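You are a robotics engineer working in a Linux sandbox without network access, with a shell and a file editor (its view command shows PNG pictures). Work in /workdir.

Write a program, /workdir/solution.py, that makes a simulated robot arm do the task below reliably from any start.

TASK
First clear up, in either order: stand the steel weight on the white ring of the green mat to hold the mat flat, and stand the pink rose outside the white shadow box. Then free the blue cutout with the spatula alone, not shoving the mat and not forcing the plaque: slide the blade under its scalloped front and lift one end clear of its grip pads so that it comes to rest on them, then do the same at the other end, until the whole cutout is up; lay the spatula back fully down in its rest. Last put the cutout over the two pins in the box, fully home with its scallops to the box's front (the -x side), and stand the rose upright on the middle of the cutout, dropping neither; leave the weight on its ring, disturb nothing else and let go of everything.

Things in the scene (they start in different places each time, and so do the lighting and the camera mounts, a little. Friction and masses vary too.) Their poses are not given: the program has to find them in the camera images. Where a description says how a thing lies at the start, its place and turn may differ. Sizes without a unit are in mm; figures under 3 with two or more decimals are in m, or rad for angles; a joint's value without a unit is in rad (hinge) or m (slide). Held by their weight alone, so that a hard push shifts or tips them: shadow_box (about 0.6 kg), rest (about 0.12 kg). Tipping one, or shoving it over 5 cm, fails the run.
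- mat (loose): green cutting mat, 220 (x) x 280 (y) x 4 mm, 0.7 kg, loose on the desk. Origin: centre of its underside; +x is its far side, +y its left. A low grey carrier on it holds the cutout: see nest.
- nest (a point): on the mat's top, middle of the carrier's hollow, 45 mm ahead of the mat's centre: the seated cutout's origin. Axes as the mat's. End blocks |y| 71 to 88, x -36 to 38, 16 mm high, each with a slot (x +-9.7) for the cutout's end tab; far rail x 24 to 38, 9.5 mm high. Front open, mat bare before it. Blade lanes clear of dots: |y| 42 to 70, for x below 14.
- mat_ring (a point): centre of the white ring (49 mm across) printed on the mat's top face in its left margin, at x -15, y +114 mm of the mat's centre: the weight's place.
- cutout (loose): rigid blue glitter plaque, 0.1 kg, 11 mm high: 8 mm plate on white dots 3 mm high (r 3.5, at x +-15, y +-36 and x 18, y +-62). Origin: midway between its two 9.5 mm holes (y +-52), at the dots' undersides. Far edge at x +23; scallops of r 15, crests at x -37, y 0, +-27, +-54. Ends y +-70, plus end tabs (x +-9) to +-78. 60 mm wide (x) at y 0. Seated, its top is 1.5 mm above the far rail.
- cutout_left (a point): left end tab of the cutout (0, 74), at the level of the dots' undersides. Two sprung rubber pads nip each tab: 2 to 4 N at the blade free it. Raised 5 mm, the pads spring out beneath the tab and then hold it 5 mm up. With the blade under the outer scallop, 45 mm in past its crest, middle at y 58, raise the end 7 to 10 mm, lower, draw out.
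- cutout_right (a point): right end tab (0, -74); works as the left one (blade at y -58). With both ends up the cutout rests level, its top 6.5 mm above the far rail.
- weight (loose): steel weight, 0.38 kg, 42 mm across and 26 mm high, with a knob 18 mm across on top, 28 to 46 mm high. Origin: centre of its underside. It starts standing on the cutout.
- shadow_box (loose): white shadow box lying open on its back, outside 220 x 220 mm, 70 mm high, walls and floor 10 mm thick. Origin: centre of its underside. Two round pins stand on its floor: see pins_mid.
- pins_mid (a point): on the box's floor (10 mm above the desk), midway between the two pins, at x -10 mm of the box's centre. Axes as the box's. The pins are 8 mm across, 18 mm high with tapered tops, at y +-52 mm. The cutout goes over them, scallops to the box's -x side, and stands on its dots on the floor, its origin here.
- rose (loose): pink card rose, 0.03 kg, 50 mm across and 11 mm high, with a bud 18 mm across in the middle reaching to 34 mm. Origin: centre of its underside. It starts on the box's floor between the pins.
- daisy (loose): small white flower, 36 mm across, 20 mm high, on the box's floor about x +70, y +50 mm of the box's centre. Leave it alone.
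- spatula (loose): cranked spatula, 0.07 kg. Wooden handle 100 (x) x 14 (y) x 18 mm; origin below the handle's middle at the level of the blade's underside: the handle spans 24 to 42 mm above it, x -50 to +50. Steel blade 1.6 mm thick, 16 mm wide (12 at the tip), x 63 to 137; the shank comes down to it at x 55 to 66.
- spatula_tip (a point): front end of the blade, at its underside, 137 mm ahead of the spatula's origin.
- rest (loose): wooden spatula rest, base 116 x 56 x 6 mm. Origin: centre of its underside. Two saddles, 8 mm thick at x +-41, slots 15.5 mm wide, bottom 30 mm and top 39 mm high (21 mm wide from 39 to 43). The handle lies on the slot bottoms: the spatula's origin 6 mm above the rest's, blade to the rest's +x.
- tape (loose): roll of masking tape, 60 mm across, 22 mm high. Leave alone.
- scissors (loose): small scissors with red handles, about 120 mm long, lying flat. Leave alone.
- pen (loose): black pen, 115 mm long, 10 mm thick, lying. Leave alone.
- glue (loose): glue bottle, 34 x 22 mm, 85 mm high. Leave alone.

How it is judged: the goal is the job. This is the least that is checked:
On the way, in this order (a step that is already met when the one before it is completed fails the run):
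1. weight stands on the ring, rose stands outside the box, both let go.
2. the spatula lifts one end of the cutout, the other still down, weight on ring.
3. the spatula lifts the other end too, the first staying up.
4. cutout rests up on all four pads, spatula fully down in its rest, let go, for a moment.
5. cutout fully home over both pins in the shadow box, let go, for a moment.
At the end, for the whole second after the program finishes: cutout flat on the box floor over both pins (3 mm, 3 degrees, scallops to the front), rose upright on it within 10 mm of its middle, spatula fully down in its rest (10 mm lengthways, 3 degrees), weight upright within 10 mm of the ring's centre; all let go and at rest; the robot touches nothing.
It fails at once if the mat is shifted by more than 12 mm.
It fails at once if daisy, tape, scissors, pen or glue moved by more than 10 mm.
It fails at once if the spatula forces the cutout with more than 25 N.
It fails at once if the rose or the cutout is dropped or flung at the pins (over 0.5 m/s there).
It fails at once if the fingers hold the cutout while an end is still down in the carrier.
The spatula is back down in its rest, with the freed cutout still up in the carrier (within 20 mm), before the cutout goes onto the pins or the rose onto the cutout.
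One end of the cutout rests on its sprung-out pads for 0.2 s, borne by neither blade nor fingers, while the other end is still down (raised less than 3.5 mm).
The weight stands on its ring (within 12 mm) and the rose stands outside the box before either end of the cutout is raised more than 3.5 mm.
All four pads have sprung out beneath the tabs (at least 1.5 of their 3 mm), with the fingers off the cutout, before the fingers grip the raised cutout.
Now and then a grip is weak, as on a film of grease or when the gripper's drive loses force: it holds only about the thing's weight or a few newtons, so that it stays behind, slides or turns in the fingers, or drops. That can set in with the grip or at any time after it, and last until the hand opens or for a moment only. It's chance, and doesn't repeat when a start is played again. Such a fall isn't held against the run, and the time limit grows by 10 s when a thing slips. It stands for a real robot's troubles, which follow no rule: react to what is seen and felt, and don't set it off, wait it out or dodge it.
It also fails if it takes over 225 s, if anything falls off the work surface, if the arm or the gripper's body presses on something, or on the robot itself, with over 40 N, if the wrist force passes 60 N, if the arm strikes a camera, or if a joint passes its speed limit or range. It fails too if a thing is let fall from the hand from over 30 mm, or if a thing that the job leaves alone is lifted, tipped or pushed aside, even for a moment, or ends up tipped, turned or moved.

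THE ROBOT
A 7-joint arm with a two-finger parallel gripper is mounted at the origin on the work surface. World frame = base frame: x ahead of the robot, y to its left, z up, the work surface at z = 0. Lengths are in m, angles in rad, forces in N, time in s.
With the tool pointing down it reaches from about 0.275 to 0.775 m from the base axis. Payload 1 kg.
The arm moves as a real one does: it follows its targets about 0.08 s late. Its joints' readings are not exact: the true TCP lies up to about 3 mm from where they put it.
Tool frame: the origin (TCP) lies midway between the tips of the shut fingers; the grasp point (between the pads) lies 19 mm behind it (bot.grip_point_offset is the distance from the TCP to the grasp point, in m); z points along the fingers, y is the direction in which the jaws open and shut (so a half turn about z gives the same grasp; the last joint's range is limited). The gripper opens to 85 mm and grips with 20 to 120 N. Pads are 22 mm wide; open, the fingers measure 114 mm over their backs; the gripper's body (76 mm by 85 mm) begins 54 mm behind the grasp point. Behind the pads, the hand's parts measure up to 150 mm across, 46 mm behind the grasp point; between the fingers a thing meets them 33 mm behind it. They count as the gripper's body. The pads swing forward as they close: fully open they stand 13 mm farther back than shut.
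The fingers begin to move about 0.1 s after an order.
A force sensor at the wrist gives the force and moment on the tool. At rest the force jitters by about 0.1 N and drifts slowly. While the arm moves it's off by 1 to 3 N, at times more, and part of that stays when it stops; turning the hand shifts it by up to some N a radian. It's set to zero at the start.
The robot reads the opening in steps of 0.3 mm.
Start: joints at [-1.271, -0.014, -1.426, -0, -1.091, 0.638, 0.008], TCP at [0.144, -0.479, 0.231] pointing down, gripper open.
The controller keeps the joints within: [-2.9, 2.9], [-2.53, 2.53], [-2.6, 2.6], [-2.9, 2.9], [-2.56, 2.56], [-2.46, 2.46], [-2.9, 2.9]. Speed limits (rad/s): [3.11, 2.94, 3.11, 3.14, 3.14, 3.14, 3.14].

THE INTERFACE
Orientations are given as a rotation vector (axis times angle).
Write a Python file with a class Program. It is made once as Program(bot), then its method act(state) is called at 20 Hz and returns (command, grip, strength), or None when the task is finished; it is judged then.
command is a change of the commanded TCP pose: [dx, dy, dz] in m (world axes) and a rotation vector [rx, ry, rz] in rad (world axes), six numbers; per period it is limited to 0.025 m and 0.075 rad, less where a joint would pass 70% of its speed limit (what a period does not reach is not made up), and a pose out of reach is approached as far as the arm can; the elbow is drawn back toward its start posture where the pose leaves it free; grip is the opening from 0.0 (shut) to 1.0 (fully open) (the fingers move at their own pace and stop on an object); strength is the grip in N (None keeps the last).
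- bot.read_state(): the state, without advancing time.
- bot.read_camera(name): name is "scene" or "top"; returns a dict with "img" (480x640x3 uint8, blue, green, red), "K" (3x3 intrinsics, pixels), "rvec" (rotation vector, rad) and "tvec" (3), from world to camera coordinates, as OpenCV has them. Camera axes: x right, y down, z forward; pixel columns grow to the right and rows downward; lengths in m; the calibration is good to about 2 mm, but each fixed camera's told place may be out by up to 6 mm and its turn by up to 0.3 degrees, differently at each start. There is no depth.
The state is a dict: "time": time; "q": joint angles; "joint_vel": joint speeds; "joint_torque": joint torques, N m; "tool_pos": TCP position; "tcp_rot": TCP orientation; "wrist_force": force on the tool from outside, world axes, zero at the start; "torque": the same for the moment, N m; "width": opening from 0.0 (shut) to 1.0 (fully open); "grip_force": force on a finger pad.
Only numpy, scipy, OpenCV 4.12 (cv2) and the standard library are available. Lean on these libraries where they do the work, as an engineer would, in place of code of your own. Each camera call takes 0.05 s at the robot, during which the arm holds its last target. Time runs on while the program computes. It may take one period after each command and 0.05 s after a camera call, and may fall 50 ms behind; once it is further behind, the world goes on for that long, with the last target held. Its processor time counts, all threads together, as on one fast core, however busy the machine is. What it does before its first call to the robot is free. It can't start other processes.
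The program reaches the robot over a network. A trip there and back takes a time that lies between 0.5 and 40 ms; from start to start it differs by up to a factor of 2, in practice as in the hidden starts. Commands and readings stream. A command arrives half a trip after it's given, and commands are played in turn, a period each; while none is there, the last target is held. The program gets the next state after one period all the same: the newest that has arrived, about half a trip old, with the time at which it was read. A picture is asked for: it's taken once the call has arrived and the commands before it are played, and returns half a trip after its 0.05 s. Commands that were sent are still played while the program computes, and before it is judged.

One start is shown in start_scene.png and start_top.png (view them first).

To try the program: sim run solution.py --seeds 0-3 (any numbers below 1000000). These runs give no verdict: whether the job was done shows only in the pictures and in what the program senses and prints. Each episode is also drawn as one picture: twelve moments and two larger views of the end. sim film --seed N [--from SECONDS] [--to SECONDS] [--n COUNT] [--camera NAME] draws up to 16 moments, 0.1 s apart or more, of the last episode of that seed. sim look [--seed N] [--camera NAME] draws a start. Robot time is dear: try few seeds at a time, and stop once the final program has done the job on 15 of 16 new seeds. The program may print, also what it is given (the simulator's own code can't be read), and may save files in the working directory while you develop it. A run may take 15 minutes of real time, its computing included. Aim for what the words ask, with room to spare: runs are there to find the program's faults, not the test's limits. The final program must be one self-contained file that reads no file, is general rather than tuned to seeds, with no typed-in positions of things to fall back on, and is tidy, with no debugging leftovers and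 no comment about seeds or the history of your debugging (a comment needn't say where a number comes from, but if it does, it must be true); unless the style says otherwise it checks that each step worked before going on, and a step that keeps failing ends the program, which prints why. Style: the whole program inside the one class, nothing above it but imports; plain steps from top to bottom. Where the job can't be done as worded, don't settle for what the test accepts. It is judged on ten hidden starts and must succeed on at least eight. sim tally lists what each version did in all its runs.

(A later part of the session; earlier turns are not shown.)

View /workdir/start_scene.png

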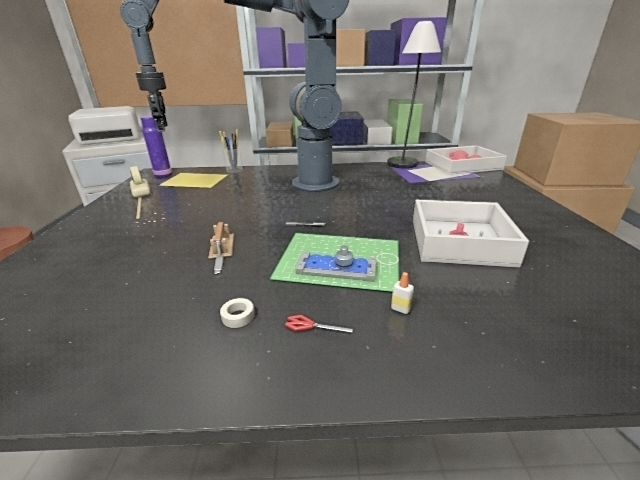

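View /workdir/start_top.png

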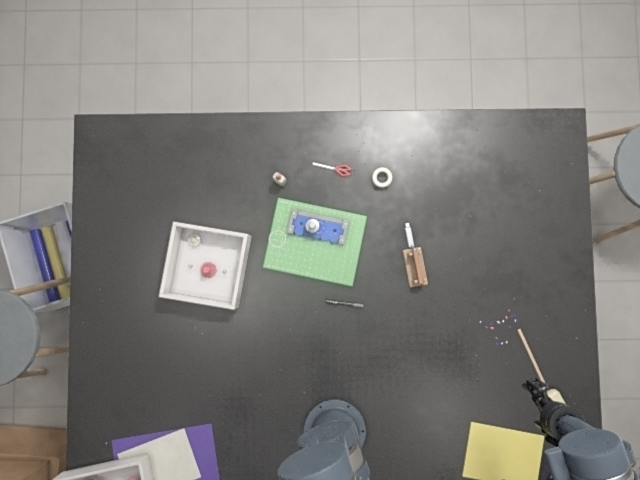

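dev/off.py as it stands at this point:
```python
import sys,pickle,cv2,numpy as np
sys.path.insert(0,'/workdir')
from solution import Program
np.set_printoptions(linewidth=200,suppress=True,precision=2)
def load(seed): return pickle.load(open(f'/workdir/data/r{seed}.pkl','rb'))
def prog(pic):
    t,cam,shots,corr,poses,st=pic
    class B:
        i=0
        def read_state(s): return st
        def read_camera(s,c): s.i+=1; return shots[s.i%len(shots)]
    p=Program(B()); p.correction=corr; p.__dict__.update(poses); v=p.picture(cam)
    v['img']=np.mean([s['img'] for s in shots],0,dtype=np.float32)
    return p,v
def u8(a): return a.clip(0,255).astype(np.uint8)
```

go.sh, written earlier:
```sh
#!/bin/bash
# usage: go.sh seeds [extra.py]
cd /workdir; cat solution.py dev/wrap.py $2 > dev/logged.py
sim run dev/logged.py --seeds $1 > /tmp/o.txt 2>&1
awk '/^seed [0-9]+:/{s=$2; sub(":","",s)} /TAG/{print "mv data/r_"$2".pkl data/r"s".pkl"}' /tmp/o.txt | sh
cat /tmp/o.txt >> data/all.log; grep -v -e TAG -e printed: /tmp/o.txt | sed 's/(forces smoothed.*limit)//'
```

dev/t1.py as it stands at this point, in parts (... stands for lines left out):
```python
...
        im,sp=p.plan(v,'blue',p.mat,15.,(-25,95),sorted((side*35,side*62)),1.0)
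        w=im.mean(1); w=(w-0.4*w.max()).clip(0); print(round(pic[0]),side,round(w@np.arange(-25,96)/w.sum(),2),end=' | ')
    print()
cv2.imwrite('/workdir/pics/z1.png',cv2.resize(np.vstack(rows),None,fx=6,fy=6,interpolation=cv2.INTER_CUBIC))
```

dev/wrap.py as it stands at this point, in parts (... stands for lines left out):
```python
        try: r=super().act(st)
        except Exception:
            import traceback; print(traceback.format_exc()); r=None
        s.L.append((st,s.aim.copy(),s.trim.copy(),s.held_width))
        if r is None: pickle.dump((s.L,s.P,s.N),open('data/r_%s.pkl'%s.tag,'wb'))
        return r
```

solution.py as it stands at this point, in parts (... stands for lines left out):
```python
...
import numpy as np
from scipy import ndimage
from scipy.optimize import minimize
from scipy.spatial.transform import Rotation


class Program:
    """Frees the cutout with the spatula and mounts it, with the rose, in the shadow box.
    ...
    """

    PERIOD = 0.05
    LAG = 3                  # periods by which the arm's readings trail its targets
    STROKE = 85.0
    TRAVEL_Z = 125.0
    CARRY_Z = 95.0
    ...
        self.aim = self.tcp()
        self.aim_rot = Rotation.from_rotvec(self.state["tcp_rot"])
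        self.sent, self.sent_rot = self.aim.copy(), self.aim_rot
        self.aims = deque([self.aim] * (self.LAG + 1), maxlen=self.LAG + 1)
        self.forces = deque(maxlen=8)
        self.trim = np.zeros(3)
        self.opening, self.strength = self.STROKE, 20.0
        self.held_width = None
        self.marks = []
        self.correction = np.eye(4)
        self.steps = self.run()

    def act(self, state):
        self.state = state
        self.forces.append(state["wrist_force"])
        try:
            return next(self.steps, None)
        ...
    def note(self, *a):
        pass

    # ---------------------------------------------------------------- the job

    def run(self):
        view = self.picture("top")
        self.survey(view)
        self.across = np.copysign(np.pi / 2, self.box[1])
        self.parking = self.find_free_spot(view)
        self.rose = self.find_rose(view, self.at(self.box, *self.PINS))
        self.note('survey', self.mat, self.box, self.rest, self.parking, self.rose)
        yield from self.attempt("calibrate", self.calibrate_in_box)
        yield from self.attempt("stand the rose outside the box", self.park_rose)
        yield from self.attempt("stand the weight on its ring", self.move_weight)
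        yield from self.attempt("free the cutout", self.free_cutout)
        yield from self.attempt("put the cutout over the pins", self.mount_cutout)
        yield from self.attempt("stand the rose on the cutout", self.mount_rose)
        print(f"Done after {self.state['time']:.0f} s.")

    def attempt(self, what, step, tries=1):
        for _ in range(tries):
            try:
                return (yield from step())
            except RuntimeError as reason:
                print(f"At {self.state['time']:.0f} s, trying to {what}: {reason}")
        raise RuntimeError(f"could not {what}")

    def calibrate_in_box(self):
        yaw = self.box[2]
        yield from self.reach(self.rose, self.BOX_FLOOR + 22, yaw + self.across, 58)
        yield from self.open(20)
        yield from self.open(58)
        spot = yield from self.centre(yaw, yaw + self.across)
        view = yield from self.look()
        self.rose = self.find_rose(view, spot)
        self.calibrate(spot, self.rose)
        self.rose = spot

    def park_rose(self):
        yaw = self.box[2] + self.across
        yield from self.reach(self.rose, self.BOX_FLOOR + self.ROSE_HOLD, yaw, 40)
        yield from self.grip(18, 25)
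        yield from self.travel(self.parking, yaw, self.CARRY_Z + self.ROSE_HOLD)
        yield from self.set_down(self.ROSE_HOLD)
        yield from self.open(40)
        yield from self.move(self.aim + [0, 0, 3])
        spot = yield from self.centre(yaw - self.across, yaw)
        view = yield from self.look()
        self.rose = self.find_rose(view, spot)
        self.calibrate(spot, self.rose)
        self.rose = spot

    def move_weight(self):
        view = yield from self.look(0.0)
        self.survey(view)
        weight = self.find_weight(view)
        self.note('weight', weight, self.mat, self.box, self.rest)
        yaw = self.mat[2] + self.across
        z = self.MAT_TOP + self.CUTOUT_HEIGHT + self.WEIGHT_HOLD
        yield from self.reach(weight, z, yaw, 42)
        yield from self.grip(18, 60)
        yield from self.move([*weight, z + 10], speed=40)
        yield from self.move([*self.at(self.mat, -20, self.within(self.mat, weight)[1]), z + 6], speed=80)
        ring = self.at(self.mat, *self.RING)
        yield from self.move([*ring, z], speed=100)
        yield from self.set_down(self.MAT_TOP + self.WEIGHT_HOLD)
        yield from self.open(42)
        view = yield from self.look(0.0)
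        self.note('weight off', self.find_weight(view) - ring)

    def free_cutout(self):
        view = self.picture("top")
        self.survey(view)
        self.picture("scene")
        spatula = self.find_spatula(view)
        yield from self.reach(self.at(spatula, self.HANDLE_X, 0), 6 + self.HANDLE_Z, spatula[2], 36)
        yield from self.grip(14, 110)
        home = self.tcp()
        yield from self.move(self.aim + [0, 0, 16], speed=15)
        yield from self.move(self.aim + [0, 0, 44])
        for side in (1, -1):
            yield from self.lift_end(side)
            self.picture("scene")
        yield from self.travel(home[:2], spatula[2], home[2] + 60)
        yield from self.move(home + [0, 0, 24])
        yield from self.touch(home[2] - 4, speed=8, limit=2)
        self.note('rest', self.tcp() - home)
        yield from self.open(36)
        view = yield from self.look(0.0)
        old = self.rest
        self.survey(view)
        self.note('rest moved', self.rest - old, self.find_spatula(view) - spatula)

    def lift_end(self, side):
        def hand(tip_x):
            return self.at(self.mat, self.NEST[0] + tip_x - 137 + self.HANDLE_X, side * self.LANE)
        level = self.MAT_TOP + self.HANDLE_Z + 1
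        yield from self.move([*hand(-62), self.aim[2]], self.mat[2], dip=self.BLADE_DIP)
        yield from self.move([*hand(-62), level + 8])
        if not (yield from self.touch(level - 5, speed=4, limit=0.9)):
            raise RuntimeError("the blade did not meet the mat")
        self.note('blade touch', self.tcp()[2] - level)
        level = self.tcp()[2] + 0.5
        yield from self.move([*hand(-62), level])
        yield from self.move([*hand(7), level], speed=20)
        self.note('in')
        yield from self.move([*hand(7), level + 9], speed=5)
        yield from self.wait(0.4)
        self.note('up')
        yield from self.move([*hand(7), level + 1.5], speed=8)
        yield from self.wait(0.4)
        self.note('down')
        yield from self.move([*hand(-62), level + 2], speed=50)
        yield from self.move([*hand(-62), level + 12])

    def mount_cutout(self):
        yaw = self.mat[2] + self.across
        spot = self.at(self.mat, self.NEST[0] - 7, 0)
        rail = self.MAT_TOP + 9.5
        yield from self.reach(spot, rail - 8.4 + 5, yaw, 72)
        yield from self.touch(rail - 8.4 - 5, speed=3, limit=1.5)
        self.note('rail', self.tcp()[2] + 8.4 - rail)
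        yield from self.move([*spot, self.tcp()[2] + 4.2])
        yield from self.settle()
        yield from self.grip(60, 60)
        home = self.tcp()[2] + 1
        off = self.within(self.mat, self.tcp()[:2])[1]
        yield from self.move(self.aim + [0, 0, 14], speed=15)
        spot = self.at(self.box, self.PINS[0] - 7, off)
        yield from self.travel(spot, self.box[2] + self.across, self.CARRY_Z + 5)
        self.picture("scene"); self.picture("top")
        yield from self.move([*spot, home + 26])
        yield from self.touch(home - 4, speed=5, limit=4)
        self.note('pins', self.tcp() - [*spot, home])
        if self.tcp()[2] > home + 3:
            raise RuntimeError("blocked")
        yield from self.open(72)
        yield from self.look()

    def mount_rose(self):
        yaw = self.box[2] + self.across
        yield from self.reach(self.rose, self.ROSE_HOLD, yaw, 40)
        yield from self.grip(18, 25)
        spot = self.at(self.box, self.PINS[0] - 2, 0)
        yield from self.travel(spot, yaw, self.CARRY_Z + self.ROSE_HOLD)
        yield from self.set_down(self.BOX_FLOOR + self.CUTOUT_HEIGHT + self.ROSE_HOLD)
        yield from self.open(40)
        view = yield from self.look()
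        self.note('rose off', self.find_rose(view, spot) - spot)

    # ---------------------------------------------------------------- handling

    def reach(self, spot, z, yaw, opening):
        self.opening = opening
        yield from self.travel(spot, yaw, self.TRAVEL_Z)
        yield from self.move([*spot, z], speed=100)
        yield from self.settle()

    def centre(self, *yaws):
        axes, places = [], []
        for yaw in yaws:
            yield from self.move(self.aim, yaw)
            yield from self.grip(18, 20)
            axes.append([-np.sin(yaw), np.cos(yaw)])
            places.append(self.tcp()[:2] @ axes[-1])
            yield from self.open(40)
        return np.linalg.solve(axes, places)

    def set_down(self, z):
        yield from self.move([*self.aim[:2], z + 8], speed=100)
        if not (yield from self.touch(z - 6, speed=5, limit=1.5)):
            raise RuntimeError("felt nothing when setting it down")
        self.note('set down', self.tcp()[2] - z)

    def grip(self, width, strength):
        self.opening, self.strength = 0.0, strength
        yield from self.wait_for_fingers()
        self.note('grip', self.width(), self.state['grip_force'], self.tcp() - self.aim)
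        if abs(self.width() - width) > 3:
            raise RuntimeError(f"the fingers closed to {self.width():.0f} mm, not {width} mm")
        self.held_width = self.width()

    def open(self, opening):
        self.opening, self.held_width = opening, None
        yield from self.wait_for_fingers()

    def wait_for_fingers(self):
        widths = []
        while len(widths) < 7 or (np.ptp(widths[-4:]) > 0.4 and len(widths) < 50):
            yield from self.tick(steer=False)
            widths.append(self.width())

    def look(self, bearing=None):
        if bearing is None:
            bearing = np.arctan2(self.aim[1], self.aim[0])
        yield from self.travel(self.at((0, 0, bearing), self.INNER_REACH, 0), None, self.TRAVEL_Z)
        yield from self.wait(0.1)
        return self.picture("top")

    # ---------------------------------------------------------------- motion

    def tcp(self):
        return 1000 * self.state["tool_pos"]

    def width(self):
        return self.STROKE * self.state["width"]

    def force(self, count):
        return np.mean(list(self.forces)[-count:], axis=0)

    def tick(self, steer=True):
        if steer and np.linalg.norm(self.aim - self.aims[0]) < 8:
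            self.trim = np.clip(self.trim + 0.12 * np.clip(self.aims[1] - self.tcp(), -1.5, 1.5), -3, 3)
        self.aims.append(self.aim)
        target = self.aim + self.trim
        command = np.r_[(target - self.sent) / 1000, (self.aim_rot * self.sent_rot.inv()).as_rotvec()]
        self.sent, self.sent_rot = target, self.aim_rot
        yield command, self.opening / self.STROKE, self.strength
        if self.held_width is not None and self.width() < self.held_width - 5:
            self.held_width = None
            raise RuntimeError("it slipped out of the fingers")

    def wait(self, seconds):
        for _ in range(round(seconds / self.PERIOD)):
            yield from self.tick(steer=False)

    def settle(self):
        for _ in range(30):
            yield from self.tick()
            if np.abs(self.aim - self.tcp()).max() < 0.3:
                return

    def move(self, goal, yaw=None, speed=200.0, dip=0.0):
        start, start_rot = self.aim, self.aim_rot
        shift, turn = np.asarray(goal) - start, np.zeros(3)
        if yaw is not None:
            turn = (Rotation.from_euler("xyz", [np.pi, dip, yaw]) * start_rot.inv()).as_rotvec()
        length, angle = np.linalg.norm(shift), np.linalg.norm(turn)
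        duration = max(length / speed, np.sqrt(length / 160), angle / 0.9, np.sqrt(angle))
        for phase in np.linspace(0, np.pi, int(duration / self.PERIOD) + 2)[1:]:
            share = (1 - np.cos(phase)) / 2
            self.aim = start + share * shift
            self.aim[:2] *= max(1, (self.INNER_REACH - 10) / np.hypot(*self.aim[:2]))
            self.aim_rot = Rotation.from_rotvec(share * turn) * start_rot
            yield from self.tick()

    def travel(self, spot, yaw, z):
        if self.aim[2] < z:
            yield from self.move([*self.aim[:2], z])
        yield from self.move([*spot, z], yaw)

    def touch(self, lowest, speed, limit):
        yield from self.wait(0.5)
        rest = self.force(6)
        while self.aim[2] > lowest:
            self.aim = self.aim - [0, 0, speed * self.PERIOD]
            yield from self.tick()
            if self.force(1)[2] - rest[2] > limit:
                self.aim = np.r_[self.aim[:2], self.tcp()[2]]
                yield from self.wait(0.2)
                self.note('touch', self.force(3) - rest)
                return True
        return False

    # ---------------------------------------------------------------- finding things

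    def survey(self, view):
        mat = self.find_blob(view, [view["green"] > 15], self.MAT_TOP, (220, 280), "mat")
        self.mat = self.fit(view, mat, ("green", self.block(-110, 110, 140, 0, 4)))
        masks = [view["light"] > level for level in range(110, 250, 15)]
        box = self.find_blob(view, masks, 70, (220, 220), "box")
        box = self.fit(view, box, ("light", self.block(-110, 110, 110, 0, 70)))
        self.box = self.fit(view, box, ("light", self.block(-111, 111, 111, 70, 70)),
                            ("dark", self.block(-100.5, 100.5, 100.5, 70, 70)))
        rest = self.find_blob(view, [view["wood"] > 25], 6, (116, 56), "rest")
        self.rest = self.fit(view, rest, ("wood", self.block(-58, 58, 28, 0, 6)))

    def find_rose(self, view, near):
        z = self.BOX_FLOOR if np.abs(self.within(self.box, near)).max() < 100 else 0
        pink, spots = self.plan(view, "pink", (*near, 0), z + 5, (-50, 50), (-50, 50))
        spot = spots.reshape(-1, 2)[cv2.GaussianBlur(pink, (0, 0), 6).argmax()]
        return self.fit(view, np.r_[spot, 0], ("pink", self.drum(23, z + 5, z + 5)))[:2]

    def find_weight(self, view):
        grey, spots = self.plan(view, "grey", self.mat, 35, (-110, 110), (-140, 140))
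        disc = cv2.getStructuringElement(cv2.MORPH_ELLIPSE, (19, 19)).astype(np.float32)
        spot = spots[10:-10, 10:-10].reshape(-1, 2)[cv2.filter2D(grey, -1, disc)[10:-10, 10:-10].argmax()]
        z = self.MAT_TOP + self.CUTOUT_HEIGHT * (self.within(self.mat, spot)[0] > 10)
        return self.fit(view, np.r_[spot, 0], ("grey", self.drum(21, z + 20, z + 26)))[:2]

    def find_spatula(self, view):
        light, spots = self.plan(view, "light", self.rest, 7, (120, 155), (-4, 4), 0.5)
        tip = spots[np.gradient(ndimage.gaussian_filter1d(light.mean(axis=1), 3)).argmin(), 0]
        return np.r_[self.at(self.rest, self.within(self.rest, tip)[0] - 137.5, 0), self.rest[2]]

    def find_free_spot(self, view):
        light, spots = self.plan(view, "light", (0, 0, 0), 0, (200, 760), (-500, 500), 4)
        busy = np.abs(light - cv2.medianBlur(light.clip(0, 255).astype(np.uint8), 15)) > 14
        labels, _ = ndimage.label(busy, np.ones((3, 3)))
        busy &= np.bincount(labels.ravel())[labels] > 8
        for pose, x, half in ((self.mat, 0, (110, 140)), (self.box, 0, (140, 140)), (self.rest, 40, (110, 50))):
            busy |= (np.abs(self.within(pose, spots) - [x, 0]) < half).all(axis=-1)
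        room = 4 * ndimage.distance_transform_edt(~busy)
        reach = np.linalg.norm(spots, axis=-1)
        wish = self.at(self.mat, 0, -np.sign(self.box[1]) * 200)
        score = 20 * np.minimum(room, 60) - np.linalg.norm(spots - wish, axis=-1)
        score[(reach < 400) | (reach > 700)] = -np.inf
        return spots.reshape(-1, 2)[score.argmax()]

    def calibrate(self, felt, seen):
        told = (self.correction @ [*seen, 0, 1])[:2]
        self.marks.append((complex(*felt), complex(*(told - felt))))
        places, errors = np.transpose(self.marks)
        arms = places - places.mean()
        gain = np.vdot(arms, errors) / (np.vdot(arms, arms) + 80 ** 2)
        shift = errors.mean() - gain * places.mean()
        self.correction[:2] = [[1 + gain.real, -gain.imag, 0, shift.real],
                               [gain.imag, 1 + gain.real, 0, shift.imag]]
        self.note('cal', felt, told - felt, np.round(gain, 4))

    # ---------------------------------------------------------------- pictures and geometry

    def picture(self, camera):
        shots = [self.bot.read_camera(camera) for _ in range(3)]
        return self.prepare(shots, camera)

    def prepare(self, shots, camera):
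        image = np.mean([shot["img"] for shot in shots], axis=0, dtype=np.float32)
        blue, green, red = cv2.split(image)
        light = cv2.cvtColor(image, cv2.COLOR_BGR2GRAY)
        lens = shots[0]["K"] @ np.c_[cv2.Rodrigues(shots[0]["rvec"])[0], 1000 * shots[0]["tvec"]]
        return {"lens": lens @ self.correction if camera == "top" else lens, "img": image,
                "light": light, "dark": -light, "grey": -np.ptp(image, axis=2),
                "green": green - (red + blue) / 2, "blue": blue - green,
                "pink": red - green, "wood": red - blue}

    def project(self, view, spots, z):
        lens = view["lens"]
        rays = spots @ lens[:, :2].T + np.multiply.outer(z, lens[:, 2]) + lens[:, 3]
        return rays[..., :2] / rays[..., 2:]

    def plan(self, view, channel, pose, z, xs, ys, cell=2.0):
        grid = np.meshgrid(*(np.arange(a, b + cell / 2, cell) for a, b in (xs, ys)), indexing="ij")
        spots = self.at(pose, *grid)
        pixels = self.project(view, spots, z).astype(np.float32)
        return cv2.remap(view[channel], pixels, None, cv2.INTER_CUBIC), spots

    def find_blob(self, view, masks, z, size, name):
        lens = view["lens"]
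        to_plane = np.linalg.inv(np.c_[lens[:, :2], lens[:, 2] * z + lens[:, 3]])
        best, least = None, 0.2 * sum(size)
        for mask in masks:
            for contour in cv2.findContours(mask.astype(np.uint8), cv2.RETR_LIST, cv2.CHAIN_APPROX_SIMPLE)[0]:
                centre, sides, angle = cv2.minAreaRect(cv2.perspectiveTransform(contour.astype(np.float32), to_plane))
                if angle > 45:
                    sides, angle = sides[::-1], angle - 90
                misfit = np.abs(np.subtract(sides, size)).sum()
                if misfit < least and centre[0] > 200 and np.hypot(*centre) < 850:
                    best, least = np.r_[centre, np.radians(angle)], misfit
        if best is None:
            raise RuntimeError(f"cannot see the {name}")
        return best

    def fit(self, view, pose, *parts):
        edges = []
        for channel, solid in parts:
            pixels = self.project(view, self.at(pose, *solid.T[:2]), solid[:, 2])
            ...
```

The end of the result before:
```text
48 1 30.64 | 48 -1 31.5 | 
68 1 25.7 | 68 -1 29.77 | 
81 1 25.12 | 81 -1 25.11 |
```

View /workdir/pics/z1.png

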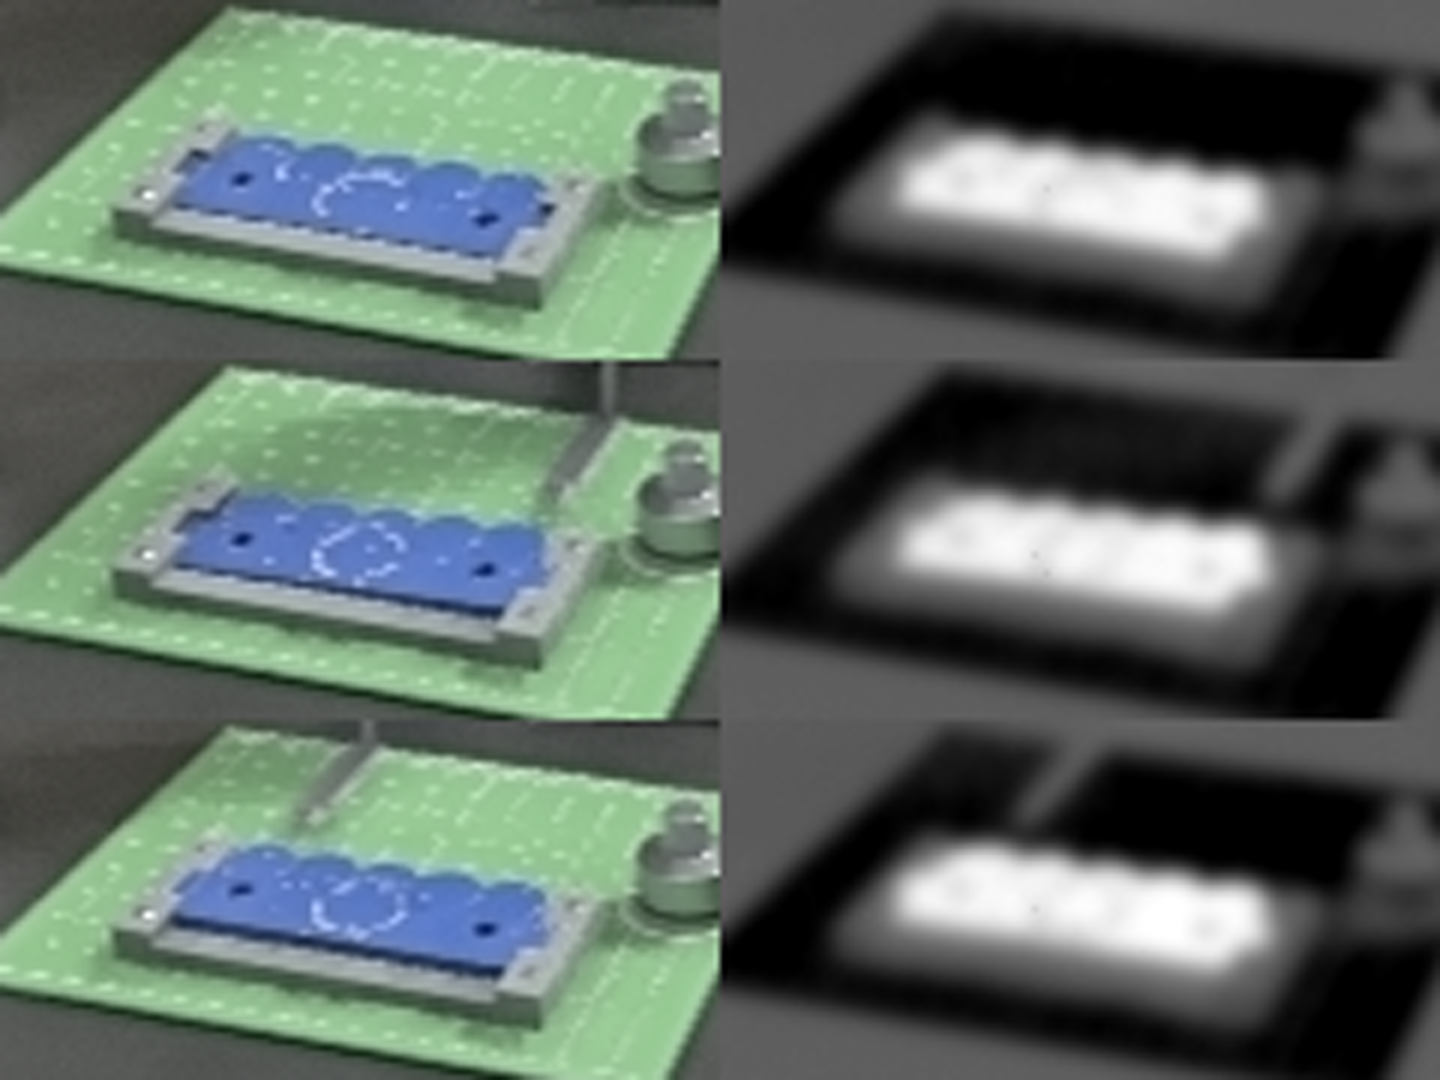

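```bash
cd /workdir; cat > /tmp/ed.py <<'E'
s=open('solution.py').read()
a=s.index('    # ---------------------------------------------------------------- the job')
b=s.index('    def find_free_spot')
new='''    # ---------------------------------------------------------------- the job

    def run(self):
        self.survey()
        self.across = np.copysign(np.pi / 2, self.box[1])
        self.parking = self.find_free_spot()
        yield from self.attempt("match the top camera to the arm", self.calibrate_in_box)
        yield from self.attempt("stand the rose outside the box", self.park_rose)
        yield from self.attempt("stand the weight on its ring", self.move_weight)
        self.seated_edge = self.scallop_heights()
        yield from self.attempt("free the cutout", self.free_cutout)
        yield from self.attempt("put the cutout over the pins", self.mount_cutout)
        yield from self.attempt("stand the rose on the cutout", self.mount_rose)
        print(f"Done after {self.state['time']:.0f} s.")

    def attempt(self, what, step):
        """Runs a step; after a mishap lets go, looks afresh and runs it again."""
        for _ in range(4):
            try:
                return (yield from step())
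            except RuntimeError as reason:
                print(f"At {self.state['time']:.0f} s, trying to {what}: {reason}")
            if self.held_width is not None:
                yield from self.descend(0, feel=np.inf, creep=10)
            yield from self.open(min(self.width() + 12, self.STROKE))
            yield from self.look()
        raise RuntimeError(f"could not {what}")

    def calibrate_in_box(self):
        """Centres the rose under the hand, which makes it a landmark next to the pins."""
        rose = self.find_rose()
        yaw = self.box[2] + self.across
        yield from self.reach(rose, self.BOX_FLOOR + 22, yaw, 58)
        yield from self.open(20)
        yield from self.open(58)
        yield from self.calibrate_on_rose(yaw)

    def park_rose(self):
        yield from self.carry_rose(self.parking, 0)
        yield from self.calibrate_on_rose(self.box[2] + self.across)

    def move_weight(self):
        self.survey()
        weight, ring = self.find_weight(), self.at(self.mat, *self.RING)
        self.note('weight', weight, self.mat, self.box, self.rest)
        z = self.ground(weight) + self.WEIGHT_HOLD
        yield from self.reach(weight, z, self.mat[2] + self.across, 42)
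        yield from self.grip(18, 60)
        yield from self.move([*weight, z + 9], speed=30)
        # Low, and round the front of the carrier, so that it stays upright should it slip.
        x, y = self.within(self.mat, weight)
        if x > -15 and abs(y) < 90:
            yield from self.move([*self.at(self.mat, -22, y), z + 7], speed=80)
        yield from self.move([*ring, self.MAT_TOP + self.WEIGHT_HOLD + 14], speed=100)
        yield from self.set_down(self.MAT_TOP + self.WEIGHT_HOLD)
        yield from self.open(42)
        yield from self.look()
        self.note('weight off', self.find_weight() - ring)
        self.check(np.linalg.norm(self.find_weight() - ring) < 6, "the weight is off the ring")

    def free_cutout(self):
        spatula = self.find_spatula()
        self.note('spatula', self.within(self.rest, spatula[:2]))
        yield from self.reach(self.at(spatula, self.HANDLE_X, 0), 6 + self.HANDLE_Z, spatula[2], 36)
        yield from self.grip(14, 100)
        home = self.tcp()[2]
        yield from self.move(self.aim + [0, 0, 55], speed=30)
        for side in (1, -1):
            if not self.end_is_up(side):
                yield from self.lift_end(side)
                if not self.end_is_up(side):
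                    break
        yield from self.return_spatula(home)
        self.check(self.end_is_up(1) and self.end_is_up(-1), "an end of the cutout is still down")

    def lift_end(self, side):
        def blade_to(tip_x, z, speed):
            spot = self.at(self.mat, self.NEST[0] + tip_x - self.TIP + self.HANDLE_X, side * self.LANE)
            return self.move([*spot, z], self.mat[2], speed, self.BLADE_DIP)

        level = self.MAT_TOP + self.HANDLE_Z + 1
        yield from blade_to(-72, self.aim[2], 200)
        yield from self.set_down(level, limit=0.9)
        level = self.tcp()[2] + 0.6
        yield from blade_to(-72, level + 1.5, 10)
        yield from blade_to(-50, level, 30)
        yield from blade_to(7, level, 22)
        self.note('in')
        yield from blade_to(7, level + 9, 5)
        yield from self.wait(0.3)
        self.note('up', self.tcp()[2] - level)
        yield from blade_to(7, level + 2, 8)
        yield from self.wait(0.2)
        yield from blade_to(-72, level + 2.5, 50)
        yield from blade_to(-72, level + 20, 50)

    def return_spatula(self, home):
        """Lowers the handle into its slots, stepping off any shoulder that it lands on."""
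        pose = self.rest.copy()
        yield from self.travel(self.at(pose, self.HANDLE_X, 0), pose[2], home + 55)
        for _ in range(7):
            yield from self.descend(home - 4, feel=15, creep=5)
            x, y = self.contact_point(pose[2])
            self.note('rest', self.within(self.rest, self.tcp()[:2]), self.tcp()[2] - home, x, y)
            if self.tcp()[2] < home + 4:
                break
            end = np.clip((x + self.HANDLE_X) / 41, -1, 1)
            pose = np.r_[self.at(pose, 0, -0.7 * np.sign(y)), pose[2] - 0.007 * end * np.sign(y)]
            yield from self.travel(self.at(pose, self.HANDLE_X, 0), pose[2], home + 32)
        else:
            raise RuntimeError("the handle does not go into its slots")
        yield from self.open(36)
        yield from self.look()
        old = self.rest
        self.survey()
        self.note('rest moved', self.rest - old, self.within(self.rest, self.find_spatula()[:2]))

    def mount_cutout(self):
        cutout = self.find_cutout(20)
        self.note('cutout', self.within(self.mat, cutout[:2]), np.degrees(cutout[2] - self.mat[2]))
        yaw = self.mat[2] + self.across
        spot = self.at(cutout, self.WAIST, 0)
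        rail = self.MAT_TOP + 9.5
        self.opening = 72
        yield from self.travel(spot, yaw, self.TRAVEL_Z)
        yield from self.set_down(rail - 8.4, creep=3)
        z = self.tcp()[2] + 4.2
        yield from self.move([*spot, z + 22])
        yield from self.descend(z)
        yield from self.grip(59, 50)
        home = self.tcp()[2] + 1
        off = self.within(cutout, self.tcp()[:2])[1]
        yield from self.move(self.aim + [0, 0, 14], speed=15)
        spot = self.at(self.box, self.PINS[0] + self.WAIST, off)
        yield from self.travel(spot, self.box[2] + self.across, self.CARRY_Z + 5)
        yield from self.insert(spot, home)
        yield from self.open(72)
        yield from self.look()
        old = self.box
        self.survey()
        cutout = self.find_cutout(21)
        self.note('mounted', self.within(self.box, cutout[:2]), np.degrees(cutout[2] - self.box[2]), 'box moved', self.box - old)

    def insert(self, spot, home):
        for _ in range(7):
            yield from self.descend(home - 4, feel=21, creep=5, limit=3)
            self.note('pins', self.tcp() - [*spot, home], self.contact_point(self.box[2]))
            if self.tcp()[2] < home + 3:
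                return
            spot = spot + self.push[:2] / np.linalg.norm(self.push[:2])
            yield from self.travel(spot, None, home + 36)
        raise RuntimeError("blocked")

    def mount_rose(self):
        middle = self.at(self.box, self.PINS[0] - 2, 0)
        yield from self.carry_rose(middle, self.BOX_FLOOR + self.CUTOUT_HEIGHT)
        yield from self.look()
        self.note('rose off', self.find_rose() - middle)
        self.check(np.linalg.norm(self.find_rose() - middle) < 5, "the rose is off the middle")

    # ---------------------------------------------------------------- handling

    def carry_rose(self, spot, ground):
        rose, yaw = self.find_rose(), self.box[2] + self.across
        yield from self.reach(rose, self.ground(rose) + self.ROSE_HOLD, yaw, 40)
        yield from self.grip(18, 25)
        yield from self.travel(spot, yaw, self.CARRY_Z + self.ROSE_HOLD)
        yield from self.set_down(ground + self.ROSE_HOLD)
        yield from self.open(40)

    def calibrate_on_rose(self, yaw):
        """Nips the bud from two sides, then compares where it was felt with where it is seen."""
        axes, places = [], []
        for turn in (yaw - self.across, yaw):
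            yield from self.move(self.aim, turn)
            yield from self.grip(18, 20)
            axes.append([-np.sin(turn), np.cos(turn)])
            places.append(self.tcp()[:2] @ axes[-1])
            yield from self.open(40)
        felt = np.linalg.solve(axes, places)
        yield from self.look()
        seen = self.find_rose()
        self.check(np.linalg.norm(seen - felt) < (8 if self.marks else 20), "the rose is not where it was left")
        self.add_landmark(felt, seen)

    def reach(self, spot, z, yaw, opening):
        self.opening = opening
        yield from self.travel(spot, yaw, self.TRAVEL_Z)
        touched = yield from self.descend(z, limit=3)
        self.check(not touched, "the fingers met something on the way down")

    def set_down(self, z, creep=4.0, limit=1.5):
        touched = yield from self.descend(z - 7, 11, creep, limit)
        self.note('set down', self.tcp() - [*self.aim[:2], z], self.push[:3])
        self.check(touched, "nothing was felt underneath")

    def grip(self, width, strength):
        yield from self.wait(0.1)
        self.opening, self.strength = 0.0, strength
        yield from self.wait_for_fingers()
        self.note('grip', self.width(), self.state['grip_force'], self.tcp() - self.aim)
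        self.check(abs(self.width() - width) < 4, f"the fingers closed to {self.width():.0f} mm, not {width} mm")
        self.held_width = self.width()

    def open(self, opening):
        self.opening, self.held_width = opening, None
        yield from self.wait_for_fingers()

    def wait_for_fingers(self):
        widths = []
        while len(widths) < 7 or (np.ptp(widths[-4:]) > 0.4 and len(widths) < 50):
            yield from self.tick()
            widths.append(self.width())

    def look(self):
        """Draws the arm back out of the top camera's way and takes a new picture."""
        yield from self.travel((self.INNER_REACH, 0), None, self.TRAVEL_Z)
        self.view = self.picture("top")

    @staticmethod
    def check(good, complaint):
        if not good:
            raise RuntimeError(complaint)

    # ---------------------------------------------------------------- motion and touch

    def tcp(self):
        return 1000 * self.state["tool_pos"]

    def width(self):
        return self.STROKE * self.state["width"]

    def tick(self):
        """Sends the current aim for one period and watches the grip."""
        command = np.r_[(self.aim - self.sent) / 1000, (self.aim_rot * self.sent_rot.inv()).as_rotvec()]
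        self.sent, self.sent_rot = self.aim.copy(), self.aim_rot
        yield command, self.opening / self.STROKE, self.strength
        if self.held_width is not None and self.width() < self.held_width - 6:
            self.held_width = None
            raise RuntimeError("it slipped out of the fingers")

    def wait(self, seconds):
        for _ in range(round(seconds / self.PERIOD)):
            yield from self.tick()

    def move(self, goal, yaw=None, speed=220.0, dip=0.0):
        """Goes smoothly in a straight line, bending it only to keep clear of the robot's base."""
        start, start_rot = self.aim, self.aim_rot
        shift, turn = np.asarray(goal) - start, np.zeros(3)
        if yaw is not None:
            turn = (Rotation.from_euler("xyz", [np.pi, dip, yaw]) * start_rot.inv()).as_rotvec()
        length, angle = np.linalg.norm(shift), np.linalg.norm(turn)
        duration = max(length / speed, np.sqrt(length / 160), angle / 0.9, np.sqrt(angle))
        for phase in np.linspace(0, np.pi, int(duration / self.PERIOD) + 2)[1:]:
            share = (1 - np.cos(phase)) / 2
            self.aim = start + share * shift
            self.aim[:2] *= max(1, (self.INNER_REACH - 10) / np.hypot(*self.aim[:2]))
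            self.aim_rot = Rotation.from_rotvec(share * turn) * start_rot
            yield from self.tick()

    def travel(self, spot, yaw, z):
        if self.aim[2] < z:
            yield from self.move([*self.aim[:2], z])
        yield from self.move([*spot, z], yaw)

    def descend(self, z, feel=0.0, creep=6.0, limit=1.5):
        """Goes down to z, creeping for the last `feel` mm; stops and returns True on contact.

        The joints stick when they stop or reverse, so the descent is one unbroken movement.
        The contact's force and moment are left in self.push.
        """
        speeds = deque([0.0], maxlen=self.wrenches.maxlen)
        while self.aim[2] > z:
            room = max(self.aim[2] - z - feel, 0)
            speeds.append(min(speeds[-1] + 25, 140, creep + 4 * room))
            self.aim = np.r_[self.aim[:2], max(z, self.aim[2] - speeds[-1] * self.PERIOD)]
            yield from self.tick()
            free = np.median(list(self.wrenches)[:-4], axis=0)
            if self.wrenches[-1][2] - free[2] > limit + 0.035 * max(speeds) + 3 * (len(speeds) < 6):
                self.aim = np.r_[self.aim[:2], self.tcp()[2]]
                yield from self.wait(0.25)
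                self.push = np.mean(list(self.wrenches)[-5:], axis=0) - free
                return True
        return False

    def contact_point(self, yaw):
        """Where the last contact pushed, seen from the TCP in axes turned by yaw."""
        fx, fy, fz, mx, my, _ = self.push * [1, 1, 1, 1000, 1000, 1000]
        arm = np.array([-my - self.SENSOR * fx, mx - self.SENSOR * fy]) / max(fz, 1)
        return self.within(np.r_[0, 0, yaw], arm)

    # ---------------------------------------------------------------- finding things

    def survey(self):
        view = self.view
        mat = self.find_blob([view["green"] > 15], self.MAT_TOP, (220, 280), "mat")
        self.mat = self.fit(mat, ("green", self.block(-110, 110, 140, 0, 4)))
        box = self.find_blob([view["light"] > level for level in range(110, 250, 15)], 70, (220, 220), "box")
        box = self.fit(box, ("light", self.block(-110, 110, 110, 0, 70)))
        self.box = self.fit(box, ("light", self.block(-111, 111, 111, 70, 70)),
                            ("dark", self.block(-100.5, 100.5, 100.5, 70, 70)))
        rest = self.find_blob([view["wood"] > 25], 6, (116, 56), "rest")
        self.rest = self.fit(rest, ("wood", self.block(-58, 58, 28, 0, 6)))

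    def ground(self, spot):
        """Height of what a thing at this spot stands on."""
        blue, _ = self.plan(self.view, "blue", (*spot, 0), 18, (-30, 30), (-30, 30))
        on_cutout = self.CUTOUT_HEIGHT * ((blue > 25).mean() > 0.22)
        if (np.abs(self.within(self.box, spot)) < 100).all():
            return self.BOX_FLOOR + on_cutout
        if (np.abs(self.within(self.mat, spot)) < (110, 140)).all():
            return self.MAT_TOP + on_cutout
        return 0.0

    def find_rose(self):
        pink, spots = self.plan(self.view, "pink", (0, 0, 0), 12, (200, 800), (-600, 600), 3)
        solid = cv2.erode(pink, cv2.getStructuringElement(cv2.MORPH_ELLIPSE, (11, 11)))
        self.check(solid.max() > 42, "cannot see the rose")
        spot = spots.reshape(-1, 2)[solid.argmax()]
        z = self.ground(spot) + 5
        return self.fit(np.r_[spot, 0], ("pink", self.drum(23, z, z)))[:2]

    def find_weight(self):
        grey, spots = self.plan(self.view, "grey", self.mat, 35, (-110, 110), (-140, 140))
        disc = cv2.getStructuringElement(cv2.MORPH_ELLIPSE, (19, 19)).astype(np.float32)
        spot = spots[10:-10, 10:-10].reshape(-1, 2)[cv2.filter2D(grey, -1, disc)[10:-10, 10:-10].argmax()]
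        z = self.ground(spot)
        return self.fit(np.r_[spot, 0], ("grey", self.drum(21, z + 20, z + 26)))[:2]

    def find_spatula(self):
        light, spots = self.plan(self.view, "light", self.rest, 7, (120, 155), (-4, 4), 0.5)
        tip = spots[np.gradient(ndimage.gaussian_filter1d(light.mean(axis=1), 3)).argmin(), 0]
        return np.r_[self.at(self.rest, self.within(self.rest, tip)[0] - 137.5, 0), self.rest[2]]

    def find_cutout(self, top):
        blob = self.find_blob([self.view["blue"] > 20], top, (60, 152), "cutout")
        corners = ((23, 70), (9, 76), (-9, 76), (-30, 66), (-35.5, 57))
        outline = np.array([(x, side * y, top) for x, y in corners for side in (1, -1)])
        return self.fit(np.r_[self.at(blob, -self.WAIST, 0), blob[2]], ("blue", outline))

    def scallop_heights(self):
        """How high the scalloped edge appears to the scene camera, all along the cutout."""
        view = self.picture("scene")
        blue, spots = self.plan(view, "blue", self.mat, 15, (-45, 55), (-60, 60), 1)
        rise = np.gradient(blue, axis=0)
        rise = np.maximum(rise - rise.max(axis=0) / 2, 1e-6)
        edge = np.einsum("xy,xyk->yk", rise / rise.sum(axis=0), spots)
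        eye = np.linalg.solve(view["lens"][:, :3], -view["lens"][:, 3])
        return (eye[2] - 15) * np.log(np.linalg.norm(edge - eye[:2], axis=1))

    def end_is_up(self, side):
        line = theilslopes(self.scallop_heights() - self.seated_edge, np.arange(-60, 61), method="joint")
        self.note('ends', line.intercept + 74 * line.slope * np.array([1, -1]))
        return line.intercept + 74 * side * line.slope > 3

'''
s=s[:a]+new+s[b:]
s=s.replace('def find_free_spot(self, view):','def find_free_spot(self):').replace('self.plan(view, "light", (0, 0, 0)','self.plan(self.view, "light", (0, 0, 0)')
s=s.replace('def calibrate(self','def add_landmark(self')
s=s.replace('''def find_blob(self, view, masks, z, size, name):
        lens = view["lens"]''','''def find_blob(self, masks, z, size, name):
        lens = self.view["lens"]''').replace('''def fit(self, view, pose, *parts):
        edges = []''','''def fit(self, pose, *parts):
        view, edges = self.view, []''')
s=s.replace('''        self.aims = deque([self.aim] * (self.LAG + 1), maxlen=self.LAG + 1)
        self.forces = deque(maxlen=8)
        self.trim = np.zeros(3)
''','''        self.wrenches = deque(maxlen=14)
        self.push = np.zeros(6)
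''').replace('self.forces.append(state["wrist_force"])','self.wrenches.append(np.r_[state["wrist_force"], state["torque"]])')
s=s.replace('        self.steps = self.run()','        self.view = self.picture("top")\n        self.steps = self.run()')
s=s.replace("    LAG = 3                  # periods by which the arm's readings trail its targets\n","    SENSOR = 185.0\n    TIP = 137.0\n    WAIST = -7.0\n")
s=s.replace('import Rotation\n','import Rotation\nfrom scipy.stats import theilslopes\n').replace(' "img": image,','')
open('solution.py','w').write(s)
E
python3 /tmp/ed.py; sed -i 's/s.trim.copy()/0/' dev/wrap.py
cat > dev/t2.py <<'E'
from off import *
L,P,N=load(0); e=None
Program.note=lambda s,*a:print(*a)
for pic in P:
    p,v=prog(pic)
    if pic[1]=='scene':
        if e is None: e=p.scallop_heights()
        p.seated_edge=e; p.end_is_up(1)
    elif pic[0]>40:
        p.view=v; p.survey(); c=p.find_cutout(15 if pic[0]<60 else 20); print(p.within(p.mat,c[:2]),np.degrees(c[2]-p.mat[2]))
T=[]
for i in range(12):
    d=pickle.load(open(f'/workdir/data/s{i}.pkl','rb')); p,v=prog((0,'top',d['top'],np.eye(4),{},d['st'])); p.survey()
    r=p.find_rose();w=p.find_weight();f=p.find_free_spot()
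    pink, spots = p.plan(v, "pink", (0, 0, 0), 12, (200, 800), (-600, 600), 3)
    solid = cv2.erode(pink, cv2.getStructuringElement(cv2.MORPH_ELLIPSE, (11, 11)))
    blue, _ = p.plan(v, "blue", (*w, 0), 18, (-30, 30), (-30, 30))
    print(i,p.within(p.box,r),p.within(p.mat,w),p.ground(w),round((blue>25).mean(),2),p.within(p.rest,p.find_spatula()[:2]),f,round(solid.max()),round(solid[np.linalg.norm(spots-r,axis=2)>40].max()))
    im=u8(v['img'])
    for q,z in((r,15.),(w,40.),(f,0.)): cv2.circle(im,tuple(p.project(v,q,z).round().astype(int)),9,(0,255,255),1)
    T.append(im[110:390,100:540])
cv2.imwrite('/workdir/pics/z1.png',np.vstack([np.hstack(T[i:i+3]) for i in range(0,12,3)]))
E
python3 dev/t2.py && time dev/go.sh 1-2
```

View /workdir/pics/z1.png

```text
[45.36 -0.42] 0.02968723754446636
[45.43 -0.35] 0.061913346663298105
ends [0. 0.]
ends [3.85 0.19]
ends [4.02 3.44]
[45.95 -0.34] -0.08798867588347985
0 [184.58 399.66] [44.09 18.46] 15.0 0.54 [1.5 0. ] [608. 100.] 76 72
1 [-13.     0.31] [ 43.89 -22.16] 15.0 0.57 [3. 0.] [692. -80.] 73 27
2 [-9.85  8.78] [41.05  6.78] 15.0 0.58 [-3.5  0. ] [656. 216.] 65 27
3 [ 129.09 -292.33] [ 45.  -16.7] 15.0 0.51 [1.5 0. ] [ 516. -288.] 64 63
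4 [-6.85  2.74] [47.6   1.64] 15.0 0.49 [-1.5  0. ] [556. -88.] 74 69
5 [382.6  237.22] [39.66 21.11] 15.0 0.58 [-4. -0.] [544. 440.] 73 62
6 [450.26 359.88] [ 45.27 -15.41] 15.0 0.4 [ 1.5 -0. ] [472. 128.] 69 61
7 [ 288.55 -247.42] [44.98 -1.39] 15.0 0.56 [0. 0.] [ 400. -260.] 71 70
8 [ 201.83 -414.59] [40.76 -0.76] 15.0 0.45 [1. 0.] [ 472. -148.] 71 70
9 [-8.01 10.66] [40.49 -3.57] 15.0 0.49 [-3.  0.] [600. 240.] 66 66
10 [-7.54 -4.08] [42.83 19.51] 15.0 0.57 [ 1. -0.] [ 648. -200.] 59 30
11 [-12.68   0.62] [46.4   6.01] 15.0 0.53 [-1.  0.] [ 496. -244.] 64 59
seed 1: stopped at 167.49 s: the program stopped with an error, or used up its computing time (167.49 s, 0.29 s of it while the program computed)
  peaks : {'wrist_N': 16.55, 'joint_speed': 0.43}
    Traceback (most recent call last):
      File "/workdir/dev/logged.py", line 551, in act
        if r is None: pickle.dump((s.L,s.P,s.N),open('data/r_%s.pkl'%s.tag,'wb'))
                      ~~~~~~~~~~~^^^^^^^^^^^^^^^^^^^^^^^^^^^^^^^^^^^^^^^^^^^^^^^^
    OSError: [Errno 27] File too large
    9.5 grip 16.74 20.05 [-0.56  0.05  0.44]
    12.3 grip 16.74 19.45 [ 0.22 -0.17  0.86]
    15.5 cal [386.67 419.26] [-5.24  9.76] 0j
    19.6 grip 16.74 24.24 [0.11 0.05 0.76]
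    25.6 set down [ 0.19 -0.58  1.34] [-0.6  -0.57  3.91]
    28.4 grip 17.01 20.19 [-0.26  0.46 -0.4 ]
    31.2 grip 17.01 19.9 [ 0.66 -0.29  0.94]
    34.4 cal [692.68 -79.56] [-6.04 10.98] (-0.0024-0.0001j)
    34.4 weight [700.69 102.71] [652.62 113.36   0.25] [404.63 408.98  -0.02] [ 430.69 -321.48   -0.12]
    38.4 grip 15.94 59.08 [0.45 0.12 0.86]
    42.9 set down [ 0.06 -0.28  0.74] [-0.95 -0.53  4.27]
    45.9 weight off [ 1.27 -2.15]
    45.9 spatula [3.5 0. ]
    50.4 grip 12.22 97.61 [ 0.28 -0.56  0.87]
    52.3 ends [-0.02 -0.03]
    57.2 set down [ 0.25 -0.34  0.66] [-0.52  0.09  1.53]
    60.7 in
    62.9 up 9.65
    65.9 ends [2.91 0.4 ]
    72.3 rest [16.07 -0.37] 0.05 5.96 -0.48
    75.3 rest moved [-0.17  0.24 -0.01] [0. 0.]
    75.3 ends [2.59 0.24]
    At 75 s, trying to free the cutout: an end of the cutout is still down
    76.2 spatula [0.5 0. ]
    80.0 grip 12.22 97.5 [ 0.29 -0.5   0.87]
    81.9 ends [2.65 0.13]
    86.8 set down [ 0.27 -0.33  0.67] [-0.49 -0.28  1.35]
    90.3 in
    92.5 up 9.63
    95.5 ends [2.61 0.13]
    101.9 rest [16.15 -0.24] 0.07 -2.7 -0.07
    104.9 rest moved [ 0.11  0.2  -0.01] [-0.5  0. ]
    104.9 ends [2.65 0.05]
    At 105 s, trying to free the cutout: an end of the cutout is still down
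    105.9 spatula [-0.5  0. ]
    109.7 grip 12.22 97.5 [ 0.26 -0.56  0.87]
    111.5 ends [2.66 0.01]
    116.4 set down [ 0.2  -0.14  0.66] [-0.32  0.15  1.69]
    119.9 in
    122.1 up 9.62
    125.1 ends [2.52 0.05]
    129.8 rest [16.02 -0.49] 8.51 41.39 -9.42
    133.7 rest [16.15  0.6 ] 0.08 -1.72 -2.62
    136.6 rest moved [ 0.01  0.16 -0.  ] [-0.5  0. ]
    136.6 ends [2.64 0.  ]
    At 137 s, trying to free the cutout: an end of the cutout is still down
    137.6 spatula [0. 0.]
    141.4 grip 12.22 97.52 [ 0.13 -0.69  0.87]
    143.2 ends [ 2.55 -0.01]
    148.2 set down [ 0.25 -0.2   0.5 ] [-0.34  0.03  1.76]
    151.7 in
    153.9 up 9.63
    156.9 ends [ 2.52 -0.05]
    163.4 rest [16.08 -0.33] 0.08 7.09 -5.34
    166.3 rest moved [-0.1   0.2  -0.01] [-0.5  0. ]
    166.3 ends [ 2.66 -0.14]
    At 166 s, trying to free the cutout: an end of the cutout is still down
    Stopped at 167 s: could not free the cutout
seed 2: ran (130.58 s, 0.59 s of it while the program computed)
  peaks : {'wrist_N': 15.07, 'joint_speed': 0.43}
    7.1 grip 16.74 20.2 [-0.22 -0.8   0.54]
    9.9 grip 16.74 19.43 [ 0.38 -0.67  1.08]
    13.3 cal [ 527.67 -409.57] [6.87 1.2 ] 0j
    17.6 grip 16.74 24.8 [ 0.22 -0.74  0.77]
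    23.8 set down [-0.05 -0.23  0.88] [-1.01  0.29  3.95]
    26.6 grip 17.01 20.24 [-0.13 -0.26 -0.29]
    29.4 grip 17.01 20.01 [ 0.27 -0.12  1.4 ]
    32.7 cal [656.28 215.76] [8.07 1.65] (0.001-0.0016j)
    32.7 weight [707.99  21.54] [667.75  11.79   0.07] [ 530.69 -418.15    0.05] [447.78 389.37  -0.16]
    36.6 grip 15.68 58.74 [ 0.58 -0.4   0.88]
    40.7 set down [ 0.04 -0.1   0.79] [-0.93  0.1   4.48]
    43.7 weight off [-0.36 -1.2 ]
    43.7 spatula [-5. -0.]
    48.0 grip 12.22 97.83 [0.19 0.09 0.87]
    49.8 ends [-0.04  0.01]
    54.2 set down [ 0.19 -0.2   0.22] [-0.12 -0.33  1.54]
    57.8 in
    59.9 up 9.63
    63.0 ends [4.56 0.07]
    63.0 ends [4.72 0.39]
    66.4 set down [ 0.25 -0.32  0.07] [-0.12  0.14  1.52]
    69.9 in
    72.1 up 9.64
    75.1 ends [4.29 5.2 ]
    79.8 rest [16.1  -0.24] 8.88 -3.25 5.69
    82.0 rest [16.11 -0.97] 8.36 -68.75 15.44
    85.9 rest [16.11 -1.65] 0.05 8.71 2.79
    89.1 rest moved [-2.47 -1.25  0.  ] [ 3. -0.]
    89.1 ends [4.57 4.94]
    89.1 ends [4.59 4.93]
    89.1 cutout [45.08  0.06] 0.01
    94.4 set down [ 0.65 -0.16  2.38] [0.58 0.2  4.85]
    96.0 grip 57.14 50.09 [ 0.61 -0.36  1.17]
    104.8 pins [ 0.15 -0.24  0.39] [ -9.52 -11.6 ]
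    108.3 mounted [-9.85 -0.11] 0.1 box moved [-0.07 -0.39  0.  ]
    112.4 grip 16.74 24.81 [ 0.49 -0.12  0.75]
    At 113 s, trying to stand the rose on the cutout: it slipped out of the fingers
    119.9 grip 16.74 24.8 [ 0.53 -0.19  0.76]
    125.5 set down [ 0.11 -0.48  3.7 ] [-0.59 -0.    4.4 ]
    128.9 rose off [-0.12 -1.24]
    Done after 129 s.
seed 1 drawn, picture: /workdir/pics/film_16_1.png
seed 2 drawn, picture: /workdir/pics/film_16_2.png
2 run

real	7m32.054s
user	0m0.105s
sys	0m0.040s
```

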